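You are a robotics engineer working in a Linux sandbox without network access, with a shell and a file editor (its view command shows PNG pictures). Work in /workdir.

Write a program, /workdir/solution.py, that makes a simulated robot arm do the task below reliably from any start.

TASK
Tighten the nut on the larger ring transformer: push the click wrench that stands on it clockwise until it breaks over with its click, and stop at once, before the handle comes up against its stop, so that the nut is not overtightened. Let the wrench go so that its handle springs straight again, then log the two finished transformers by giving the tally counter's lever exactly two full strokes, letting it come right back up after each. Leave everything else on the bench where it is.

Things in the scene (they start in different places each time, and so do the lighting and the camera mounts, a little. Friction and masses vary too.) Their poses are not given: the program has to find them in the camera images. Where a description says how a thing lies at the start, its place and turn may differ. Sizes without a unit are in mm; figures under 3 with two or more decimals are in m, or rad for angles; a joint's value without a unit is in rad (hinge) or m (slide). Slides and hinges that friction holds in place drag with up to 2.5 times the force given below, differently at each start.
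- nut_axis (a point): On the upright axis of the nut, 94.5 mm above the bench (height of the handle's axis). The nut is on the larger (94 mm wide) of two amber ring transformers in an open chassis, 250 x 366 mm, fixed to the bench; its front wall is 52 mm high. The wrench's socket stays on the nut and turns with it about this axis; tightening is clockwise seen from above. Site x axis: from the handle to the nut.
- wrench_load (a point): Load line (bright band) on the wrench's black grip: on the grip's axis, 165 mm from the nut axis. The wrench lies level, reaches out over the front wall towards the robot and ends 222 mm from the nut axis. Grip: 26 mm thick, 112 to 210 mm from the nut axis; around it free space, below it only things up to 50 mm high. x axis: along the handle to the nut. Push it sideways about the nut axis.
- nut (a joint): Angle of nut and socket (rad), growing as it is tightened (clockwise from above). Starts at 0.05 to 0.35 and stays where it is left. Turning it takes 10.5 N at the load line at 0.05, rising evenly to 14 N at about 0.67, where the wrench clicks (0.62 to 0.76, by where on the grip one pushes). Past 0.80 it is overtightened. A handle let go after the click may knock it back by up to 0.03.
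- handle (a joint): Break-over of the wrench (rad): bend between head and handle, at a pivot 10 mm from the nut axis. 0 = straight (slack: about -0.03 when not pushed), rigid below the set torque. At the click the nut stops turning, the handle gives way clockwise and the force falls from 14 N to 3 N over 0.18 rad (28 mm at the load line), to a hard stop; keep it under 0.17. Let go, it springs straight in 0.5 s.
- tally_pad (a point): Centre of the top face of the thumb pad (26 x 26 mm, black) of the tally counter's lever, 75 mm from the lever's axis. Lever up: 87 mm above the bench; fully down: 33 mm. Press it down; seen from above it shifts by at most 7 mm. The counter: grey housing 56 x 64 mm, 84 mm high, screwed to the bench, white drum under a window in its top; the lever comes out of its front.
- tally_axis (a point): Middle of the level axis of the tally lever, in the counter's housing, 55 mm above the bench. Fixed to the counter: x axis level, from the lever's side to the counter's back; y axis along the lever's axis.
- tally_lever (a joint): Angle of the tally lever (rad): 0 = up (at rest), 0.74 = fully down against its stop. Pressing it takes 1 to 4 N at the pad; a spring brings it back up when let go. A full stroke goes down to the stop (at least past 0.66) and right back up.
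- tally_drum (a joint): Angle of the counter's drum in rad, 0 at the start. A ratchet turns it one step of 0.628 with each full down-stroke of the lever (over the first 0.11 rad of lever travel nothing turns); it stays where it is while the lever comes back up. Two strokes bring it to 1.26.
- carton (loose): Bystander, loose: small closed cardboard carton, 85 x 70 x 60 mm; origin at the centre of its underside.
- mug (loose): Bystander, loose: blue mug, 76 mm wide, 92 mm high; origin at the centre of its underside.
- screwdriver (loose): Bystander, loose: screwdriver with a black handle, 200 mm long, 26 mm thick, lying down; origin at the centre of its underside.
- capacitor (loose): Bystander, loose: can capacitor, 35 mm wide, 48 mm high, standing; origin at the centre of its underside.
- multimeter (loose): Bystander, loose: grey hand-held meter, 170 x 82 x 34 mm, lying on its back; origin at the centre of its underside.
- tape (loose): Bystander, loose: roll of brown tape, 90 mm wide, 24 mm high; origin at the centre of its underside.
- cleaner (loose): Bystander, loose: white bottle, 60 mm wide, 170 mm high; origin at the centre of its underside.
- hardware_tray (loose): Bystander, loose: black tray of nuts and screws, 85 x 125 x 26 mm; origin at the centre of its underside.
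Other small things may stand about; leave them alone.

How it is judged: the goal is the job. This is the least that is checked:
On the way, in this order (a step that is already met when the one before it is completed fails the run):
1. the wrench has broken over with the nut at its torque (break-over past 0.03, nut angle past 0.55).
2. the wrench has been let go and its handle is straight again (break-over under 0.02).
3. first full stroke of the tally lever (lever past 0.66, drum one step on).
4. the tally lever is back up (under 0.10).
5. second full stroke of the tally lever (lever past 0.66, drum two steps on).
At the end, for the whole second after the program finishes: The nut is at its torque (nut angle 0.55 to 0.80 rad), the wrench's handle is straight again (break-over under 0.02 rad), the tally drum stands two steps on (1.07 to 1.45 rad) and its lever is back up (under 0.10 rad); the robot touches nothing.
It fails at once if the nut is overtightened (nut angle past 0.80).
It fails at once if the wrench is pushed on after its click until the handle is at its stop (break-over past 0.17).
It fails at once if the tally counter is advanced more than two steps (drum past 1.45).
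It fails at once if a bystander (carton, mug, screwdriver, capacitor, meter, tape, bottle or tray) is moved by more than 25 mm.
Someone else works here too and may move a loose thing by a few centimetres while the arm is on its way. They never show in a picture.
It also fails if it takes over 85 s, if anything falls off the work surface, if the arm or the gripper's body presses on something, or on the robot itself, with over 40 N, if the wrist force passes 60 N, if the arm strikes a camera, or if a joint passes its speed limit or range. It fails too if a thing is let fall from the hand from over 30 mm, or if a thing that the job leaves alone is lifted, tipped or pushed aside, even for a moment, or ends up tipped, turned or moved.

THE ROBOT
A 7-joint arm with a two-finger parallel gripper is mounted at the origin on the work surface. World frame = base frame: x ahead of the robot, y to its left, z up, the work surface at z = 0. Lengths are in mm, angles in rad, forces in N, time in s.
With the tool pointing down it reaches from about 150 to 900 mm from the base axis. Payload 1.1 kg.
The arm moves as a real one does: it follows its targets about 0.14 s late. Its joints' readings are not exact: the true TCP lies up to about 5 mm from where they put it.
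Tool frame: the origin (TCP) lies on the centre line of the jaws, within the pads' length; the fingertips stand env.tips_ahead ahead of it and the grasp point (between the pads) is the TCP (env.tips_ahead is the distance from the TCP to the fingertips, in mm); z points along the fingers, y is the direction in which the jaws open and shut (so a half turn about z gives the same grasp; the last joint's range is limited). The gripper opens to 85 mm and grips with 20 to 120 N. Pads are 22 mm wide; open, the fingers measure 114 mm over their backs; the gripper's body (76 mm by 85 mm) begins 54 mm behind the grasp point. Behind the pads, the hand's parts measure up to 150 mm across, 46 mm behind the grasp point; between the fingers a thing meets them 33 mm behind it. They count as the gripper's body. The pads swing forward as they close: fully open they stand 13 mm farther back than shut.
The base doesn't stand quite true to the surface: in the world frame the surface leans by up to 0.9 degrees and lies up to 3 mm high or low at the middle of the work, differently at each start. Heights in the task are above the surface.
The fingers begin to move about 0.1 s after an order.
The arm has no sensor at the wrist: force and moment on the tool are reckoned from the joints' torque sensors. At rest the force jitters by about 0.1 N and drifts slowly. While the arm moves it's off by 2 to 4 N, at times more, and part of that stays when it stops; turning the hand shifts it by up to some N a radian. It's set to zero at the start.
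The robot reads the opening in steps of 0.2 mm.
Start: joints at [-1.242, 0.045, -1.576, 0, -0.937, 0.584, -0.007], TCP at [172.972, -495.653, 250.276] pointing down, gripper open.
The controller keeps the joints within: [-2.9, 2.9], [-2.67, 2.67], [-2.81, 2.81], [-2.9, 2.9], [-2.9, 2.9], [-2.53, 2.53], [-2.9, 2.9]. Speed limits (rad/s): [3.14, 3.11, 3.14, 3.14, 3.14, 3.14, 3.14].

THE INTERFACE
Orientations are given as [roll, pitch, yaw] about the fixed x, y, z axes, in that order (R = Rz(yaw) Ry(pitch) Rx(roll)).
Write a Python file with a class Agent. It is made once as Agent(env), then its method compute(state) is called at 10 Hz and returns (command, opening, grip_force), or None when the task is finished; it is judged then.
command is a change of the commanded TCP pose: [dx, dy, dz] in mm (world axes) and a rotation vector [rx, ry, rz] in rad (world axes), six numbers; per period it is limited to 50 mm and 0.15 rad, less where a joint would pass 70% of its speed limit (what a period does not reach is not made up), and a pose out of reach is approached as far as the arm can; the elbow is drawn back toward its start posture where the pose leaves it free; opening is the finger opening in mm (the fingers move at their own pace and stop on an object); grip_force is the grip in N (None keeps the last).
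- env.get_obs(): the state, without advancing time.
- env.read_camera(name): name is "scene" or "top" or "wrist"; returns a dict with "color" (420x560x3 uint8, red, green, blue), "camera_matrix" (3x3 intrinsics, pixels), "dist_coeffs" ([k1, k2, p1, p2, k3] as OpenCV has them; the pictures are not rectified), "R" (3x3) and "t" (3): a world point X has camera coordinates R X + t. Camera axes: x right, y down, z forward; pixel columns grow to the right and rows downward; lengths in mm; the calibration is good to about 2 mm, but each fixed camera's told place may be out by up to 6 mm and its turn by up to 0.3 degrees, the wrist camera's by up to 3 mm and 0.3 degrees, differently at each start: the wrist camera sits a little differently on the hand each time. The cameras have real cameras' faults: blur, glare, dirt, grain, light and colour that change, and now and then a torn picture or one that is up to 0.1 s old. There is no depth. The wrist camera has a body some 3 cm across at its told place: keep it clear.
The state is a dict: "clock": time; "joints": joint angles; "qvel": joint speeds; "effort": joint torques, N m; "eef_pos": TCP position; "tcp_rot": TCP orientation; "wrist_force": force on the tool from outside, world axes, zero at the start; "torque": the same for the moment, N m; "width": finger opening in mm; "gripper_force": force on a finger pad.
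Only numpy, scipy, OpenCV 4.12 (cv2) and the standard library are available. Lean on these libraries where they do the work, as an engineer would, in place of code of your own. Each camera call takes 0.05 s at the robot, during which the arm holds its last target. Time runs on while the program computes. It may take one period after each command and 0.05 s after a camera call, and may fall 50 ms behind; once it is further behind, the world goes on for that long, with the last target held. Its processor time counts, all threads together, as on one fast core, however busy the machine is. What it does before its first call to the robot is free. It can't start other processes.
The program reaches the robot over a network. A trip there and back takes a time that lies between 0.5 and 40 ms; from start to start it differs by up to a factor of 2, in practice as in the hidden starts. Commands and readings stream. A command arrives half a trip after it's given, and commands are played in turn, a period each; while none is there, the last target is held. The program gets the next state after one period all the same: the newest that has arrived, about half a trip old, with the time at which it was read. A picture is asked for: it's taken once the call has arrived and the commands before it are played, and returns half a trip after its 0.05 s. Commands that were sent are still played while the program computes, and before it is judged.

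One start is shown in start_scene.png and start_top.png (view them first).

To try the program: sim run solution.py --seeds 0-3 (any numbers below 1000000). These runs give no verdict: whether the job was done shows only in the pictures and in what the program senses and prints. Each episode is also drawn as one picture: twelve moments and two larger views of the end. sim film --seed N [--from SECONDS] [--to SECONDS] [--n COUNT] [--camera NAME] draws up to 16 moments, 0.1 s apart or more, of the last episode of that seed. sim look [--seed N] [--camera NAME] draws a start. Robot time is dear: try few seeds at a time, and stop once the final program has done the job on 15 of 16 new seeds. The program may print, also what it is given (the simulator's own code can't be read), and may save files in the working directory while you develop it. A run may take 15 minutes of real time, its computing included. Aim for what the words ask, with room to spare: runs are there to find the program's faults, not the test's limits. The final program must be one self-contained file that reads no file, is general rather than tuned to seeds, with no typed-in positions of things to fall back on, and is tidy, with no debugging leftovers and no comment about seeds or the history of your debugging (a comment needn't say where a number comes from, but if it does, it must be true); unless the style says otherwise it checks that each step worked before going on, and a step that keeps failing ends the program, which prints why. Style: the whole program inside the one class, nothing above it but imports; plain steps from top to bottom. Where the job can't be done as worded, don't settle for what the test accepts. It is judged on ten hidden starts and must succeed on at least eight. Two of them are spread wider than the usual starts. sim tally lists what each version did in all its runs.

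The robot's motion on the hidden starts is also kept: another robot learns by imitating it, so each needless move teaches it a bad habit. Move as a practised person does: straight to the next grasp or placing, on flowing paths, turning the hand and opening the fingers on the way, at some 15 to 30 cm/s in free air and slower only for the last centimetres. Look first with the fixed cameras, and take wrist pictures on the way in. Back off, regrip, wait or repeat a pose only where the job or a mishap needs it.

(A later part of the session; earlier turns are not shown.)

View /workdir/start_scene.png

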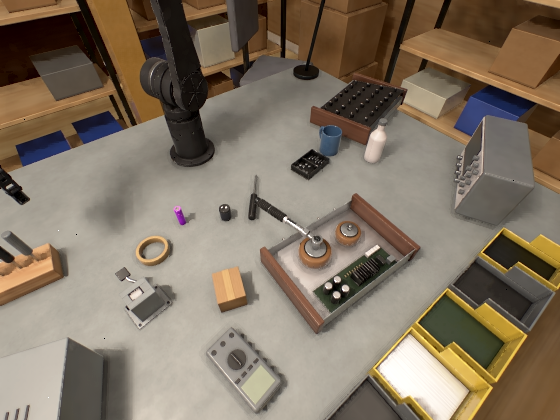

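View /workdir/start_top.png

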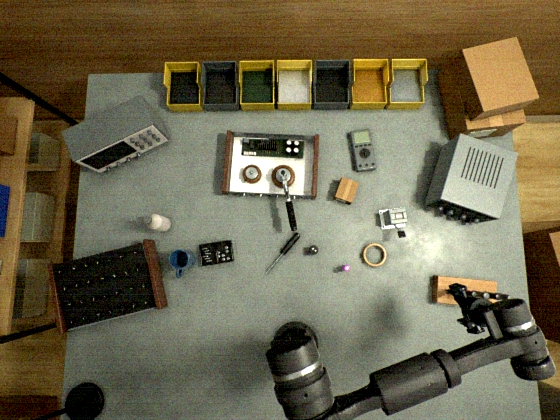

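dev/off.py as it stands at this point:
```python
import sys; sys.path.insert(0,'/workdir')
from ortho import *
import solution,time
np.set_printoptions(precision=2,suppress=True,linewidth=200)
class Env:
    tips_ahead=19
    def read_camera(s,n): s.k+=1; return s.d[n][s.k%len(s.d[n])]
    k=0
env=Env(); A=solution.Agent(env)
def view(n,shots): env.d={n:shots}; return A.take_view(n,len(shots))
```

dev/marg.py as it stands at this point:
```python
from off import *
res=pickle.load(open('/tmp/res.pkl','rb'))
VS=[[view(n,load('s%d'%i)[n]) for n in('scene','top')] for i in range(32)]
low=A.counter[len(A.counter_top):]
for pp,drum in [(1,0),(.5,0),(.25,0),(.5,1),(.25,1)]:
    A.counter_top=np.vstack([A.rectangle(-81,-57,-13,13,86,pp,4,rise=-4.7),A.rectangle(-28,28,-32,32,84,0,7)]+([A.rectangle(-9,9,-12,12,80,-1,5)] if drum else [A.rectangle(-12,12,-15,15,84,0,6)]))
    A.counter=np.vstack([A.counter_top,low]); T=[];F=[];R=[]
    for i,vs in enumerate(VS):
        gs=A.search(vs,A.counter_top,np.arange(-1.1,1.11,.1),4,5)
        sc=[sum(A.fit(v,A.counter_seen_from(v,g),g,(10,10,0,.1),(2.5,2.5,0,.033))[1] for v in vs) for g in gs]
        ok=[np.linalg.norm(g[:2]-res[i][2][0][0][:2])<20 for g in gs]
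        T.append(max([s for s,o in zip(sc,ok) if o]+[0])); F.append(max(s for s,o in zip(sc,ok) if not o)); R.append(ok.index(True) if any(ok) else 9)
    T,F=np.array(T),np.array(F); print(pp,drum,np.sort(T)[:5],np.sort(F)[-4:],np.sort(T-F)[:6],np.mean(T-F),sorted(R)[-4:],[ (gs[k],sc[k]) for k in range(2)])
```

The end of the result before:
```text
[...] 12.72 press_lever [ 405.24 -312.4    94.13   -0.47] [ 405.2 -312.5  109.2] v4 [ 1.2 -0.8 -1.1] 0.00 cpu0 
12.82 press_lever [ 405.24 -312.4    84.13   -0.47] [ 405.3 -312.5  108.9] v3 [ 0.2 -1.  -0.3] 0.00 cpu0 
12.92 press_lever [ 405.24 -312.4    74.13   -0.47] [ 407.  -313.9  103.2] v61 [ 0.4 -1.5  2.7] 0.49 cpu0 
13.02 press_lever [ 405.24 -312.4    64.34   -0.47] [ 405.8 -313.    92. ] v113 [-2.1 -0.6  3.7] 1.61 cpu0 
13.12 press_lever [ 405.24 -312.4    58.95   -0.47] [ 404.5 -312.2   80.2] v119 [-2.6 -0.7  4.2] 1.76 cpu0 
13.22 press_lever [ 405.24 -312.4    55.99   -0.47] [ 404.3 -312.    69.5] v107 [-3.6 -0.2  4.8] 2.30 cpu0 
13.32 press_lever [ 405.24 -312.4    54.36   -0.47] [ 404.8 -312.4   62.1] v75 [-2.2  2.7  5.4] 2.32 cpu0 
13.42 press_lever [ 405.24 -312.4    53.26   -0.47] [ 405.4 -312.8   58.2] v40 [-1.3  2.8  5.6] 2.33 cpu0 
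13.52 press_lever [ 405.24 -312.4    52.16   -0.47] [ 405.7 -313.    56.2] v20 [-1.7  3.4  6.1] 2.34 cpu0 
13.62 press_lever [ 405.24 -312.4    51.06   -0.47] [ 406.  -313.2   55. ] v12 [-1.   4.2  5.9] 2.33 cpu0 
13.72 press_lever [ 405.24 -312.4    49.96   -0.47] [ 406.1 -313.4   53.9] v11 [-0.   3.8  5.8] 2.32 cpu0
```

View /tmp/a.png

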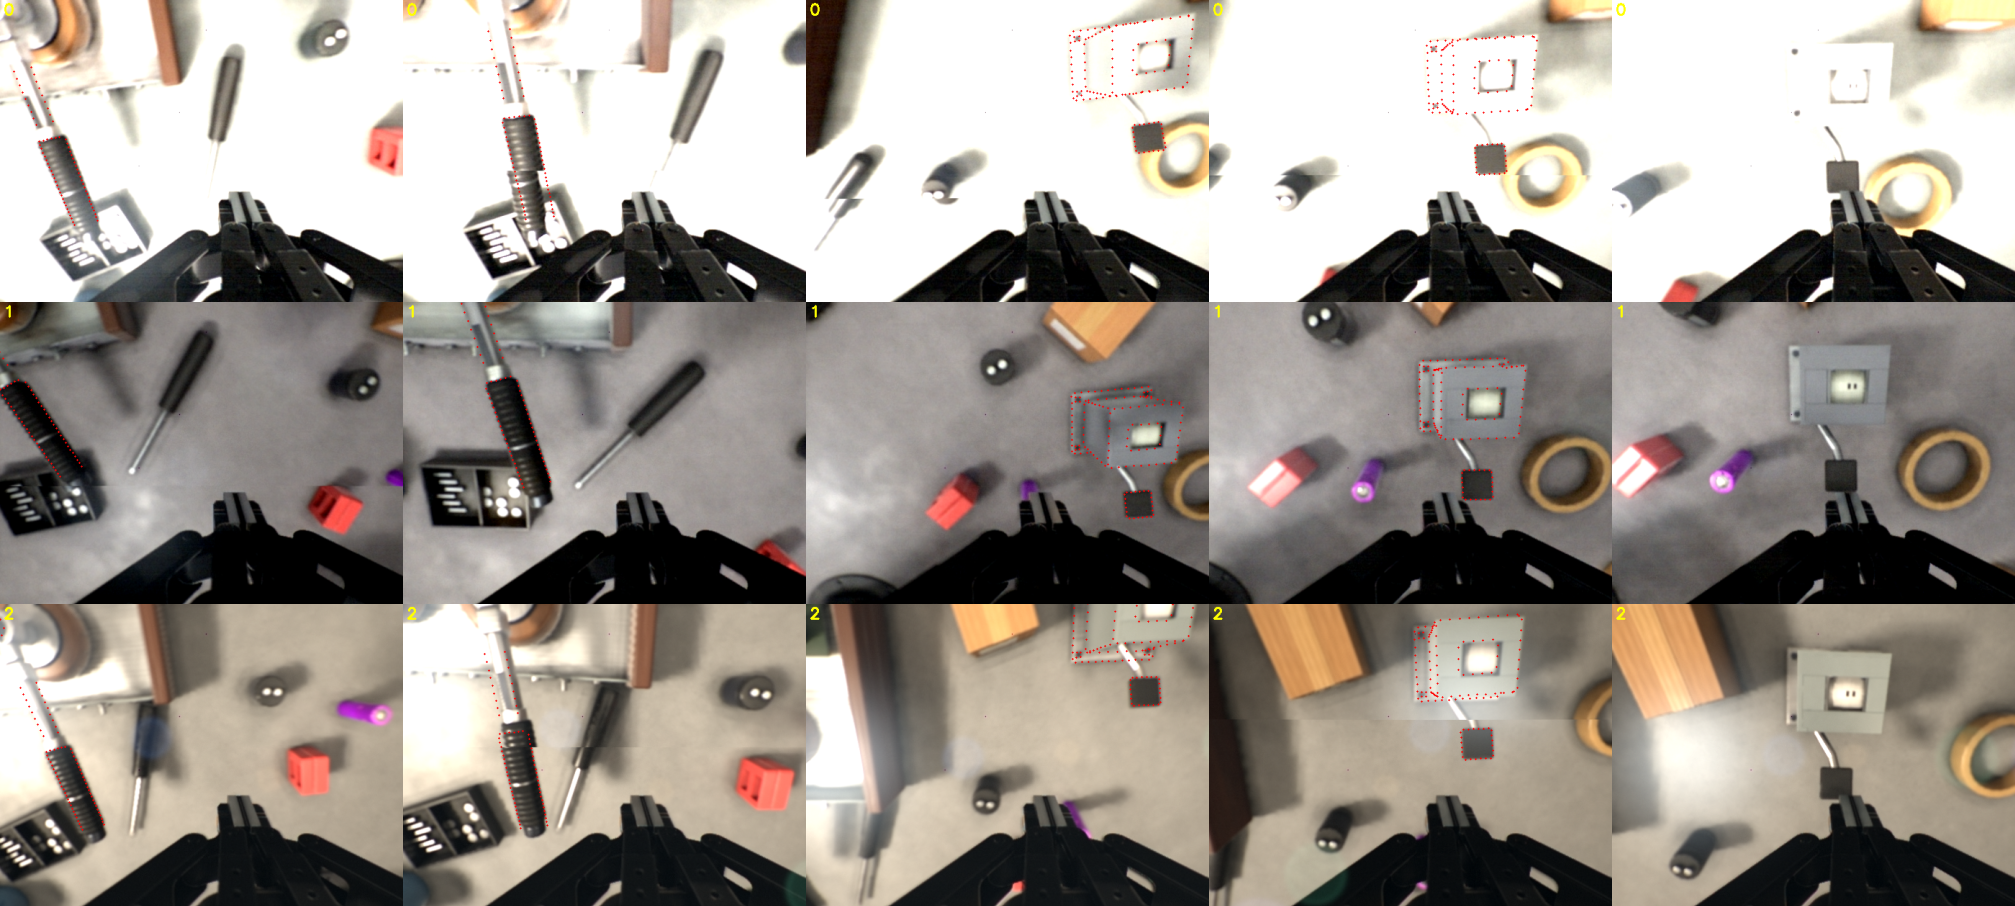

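```bash
cd /workdir/dev; cat > chk.py <<'E'
from off import *
from scipy.spatial.transform import Rotation as Rot
for s in sys.argv[1:]:
    log,pics=load('r'+s)
    V0=[view(n,[p[2] for p in pics if p[1]==n][:3]) for n in('scene','top')]; V1=[view(n,[[p[2] for p in pics if p[1]==n][-1]]) for n in('scene','top')]
    g=np.r_[log[0]['wp'][:3],log[0]['cy']]; out=[]
    for vs in (V0,V1):
        rel=np.arange(-.6,.45,.004); fs=[A.fit(v,A.chassis,g,(12,12,0,.03),(2,2,0,.015))[0] for v in vs]
        sc=[A.match(v,A.wrench,f+np.outer(rel,[0,0,0,1])) for v,f in zip(vs,fs)]; out.append(.38-rel[(sc[0]+sc[1]).argmax()])
    P=[l for l in log if l['tag'] in('push_to_click','let_wrench_go')]; f=np.array([l['gripper_force'] for l in P])
    A.wrench_pose=P[-1]['wp']; A.chassis_yaw=P[-1]['cy']; ang=[]
    for l in P: A.state=l; ang.append(A.nut_angle(A.handle_yaw()))
    ang=np.array(ang); m=ang.argmax(); k=max(0,m-12)+f[max(0,m-12):m].argmax(); i=np.argmax(f>.1); a0=A.nut_angle(A.wrench_pose[3])
    z=np.array([l['eef_pos'][2] for l in log]); F=np.array([l['gripper_force'] for l in log]); T=np.array([l['tag'] for l in log])
    idx=np.where(np.isin(T,['press_lever','let_lever_up']))[0]; zz=z[idx]; lows=[j for j in range(1,len(zz)-1) if zz[j]<80 and zz[j]==zz[max(0,j-6):j+7].min()]
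    tops=zz[lows[0]:lows[-1]].max() if len(lows)>1 else 0
    print('%s nut cam %.2f->%.2f | click est %.2f pk %.1f bend(force) %.3f bend(pos) %.3f | contact mm %.1f..%.1f (%.1f) | pad top %.0f stops %s between %.0f camz %.1f springmax %.1f| wrist pics %d T %.1f'%(s,*out,ang[k],f[k],.18/.786*(1-f[m-1:m+2].min()/f[k]),(ang[m]-ang[k])*165/155,(ang[i-1]-a0)*165,(ang[i]-a0)*165,f[i],z[idx[0]],zz[lows].round(1),tops,log[-1]['cp'][2],F[idx][zz>zz.min()+3].max(),sum(p[1]=='wrist' for p in pics)-1,log[-1]['clock']))
E
python3 chk.py 0 1 2
cat > marg.py <<'E'
from off import *
res=pickle.load(open('/tmp/res.pkl','rb'))
VS=[[view(n,load('s%d'%i)[n]) for n in('scene','top')] for i in range(32)]
for i,vs in enumerate(VS):
    p=A.placed(A.counter,res[i][2][0][0])[:,:3]@vs[0]['P'][:,:3].T+vs[0]['P'][:,3]; print(i,int((p[:,0]/p[:,2]).min()),end='; ')
print()
for sel in ([0],[1]):
    T=[];F=[];R=[];W=[]
    for i,vs in enumerate(VS):
        vs=[vs[k] for k in sel]
        gs=A.search(vs,A.counter_top,np.arange(-1.1,1.11,.1),4,5)
        sc=[sum(A.fit(v,A.counter_seen_from(v,g),g,(10,10,0,.1),(2.5,2.5,0,.033))[1] for v in vs) for g in gs]
        ok=[np.linalg.norm(g[:2]-res[i][2][0][0][:2])<20 for g in gs]
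        T.append(max([s for s,o in zip(sc,ok) if o]+[0])); F.append(max(s for s,o in zip(sc,ok) if not o)); R.append(ok.index(True) if any(ok) else 9)
    T,F=np.array(T),np.array(F); print(sel,T,F,np.sort(T-F)[:8],R,sep='\n')
E
OMP_NUM_THREADS=1 python3 marg.py
```

```text
0 nut cam 0.30->0.64 | click est 0.60 pk 6.5 bend(force) 0.058 bend(pos) 0.073 | contact mm -6.3..0.2 (2.4) | pad top 109 stops [57.1 56.8] between 116 camz 1.1 springmax 2.3| wrist pics 4 T 15.8
1 nut cam 0.14->0.64 | click est 0.60 pk 6.7 bend(force) 0.056 bend(pos) 0.067 | contact mm -4.8..-0.2 (5.9) | pad top 113 stops [58.7 58.4] between 120 camz 0.9 springmax 2.2| wrist pics 4 T 16.1
2 nut cam 0.22->0.63 | click est 0.62 pk 6.2 bend(force) 0.067 bend(pos) 0.084 | contact mm -5.8..-0.6 (5.0) | pad top 103 stops [53.2 53.1] between 109 camz -9.4 springmax 2.3| wrist pics 4 T 14.9
0 160; 1 140; 2 127; 3 188; 4 215; 5 156; 6 178; 7 79; 8 190; 9 107; 10 206; 11 207; 12 208; 13 213; 14 126; 15 224; 16 168; 17 116; 18 204; 19 84; 20 64; 21 132; 22 149; 23 161; 24 130; 25 196; 26 148; 27 84; 28 203; 29 193; 30 243; 31 92; 
[0]
[0.4  0.48 0.51 0.47 0.6  0.39 0.59 0.55 0.52 0.45 0.51 0.54 0.5  0.45 0.44 0.43 0.54 0.62 0.56 0.44 0.72 0.51 0.55 0.45 0.46 0.45 0.53 0.48 0.48 0.4  0.54 0.66]
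[0.18 0.31 0.31 0.29 0.32 0.26 0.35 0.3  0.33 0.32 0.3  0.31 0.27 0.27 0.28 0.28 0.29 0.34 0.29 0.29 0.3  0.22 0.29 0.36 0.32 0.27 0.32 0.27 0.26 0.29 0.33 0.32]
[0.09 0.11 0.13 0.13 0.14 0.15 0.16 0.16]
[0, 0, 0, 0, 0, 0, 0, 0, 0, 0, 0, 0, 0, 0, 0, 0, 0, 0, 0, 0, 0, 0, 0, 0, 0, 0, 0, 0, 0, 0, 0, 0]
[1]
[0.39 0.39 0.43 0.33 0.36 0.39 0.3  0.38 0.32 0.36 0.32 0.23 0.38 0.32 0.27 0.33 0.35 0.45 0.26 0.47 0.31 0.34 0.34 0.22 0.38 0.25 0.38 0.3  0.33 0.35 0.4  0.38]
[0.19 0.19 0.22 0.25 0.24 0.26 0.2  0.24 0.22 0.22 0.2  0.23 0.25 0.24 0.19 0.23 0.24 0.26 0.22 0.21 0.23 0.24 0.2  0.21 0.28 0.22 0.23 0.24 0.3  0.22 0.21 0.21]
[0.   0.01 0.02 0.03 0.04 0.05 0.08 0.08]
[0, 0, 0, 0, 0, 0, 0, 0, 0, 0, 0, 0, 0, 0, 0, 0, 0, 0, 1, 0, 0, 0, 0, 1, 0, 1, 0, 0, 0, 0, 0, 0]
```

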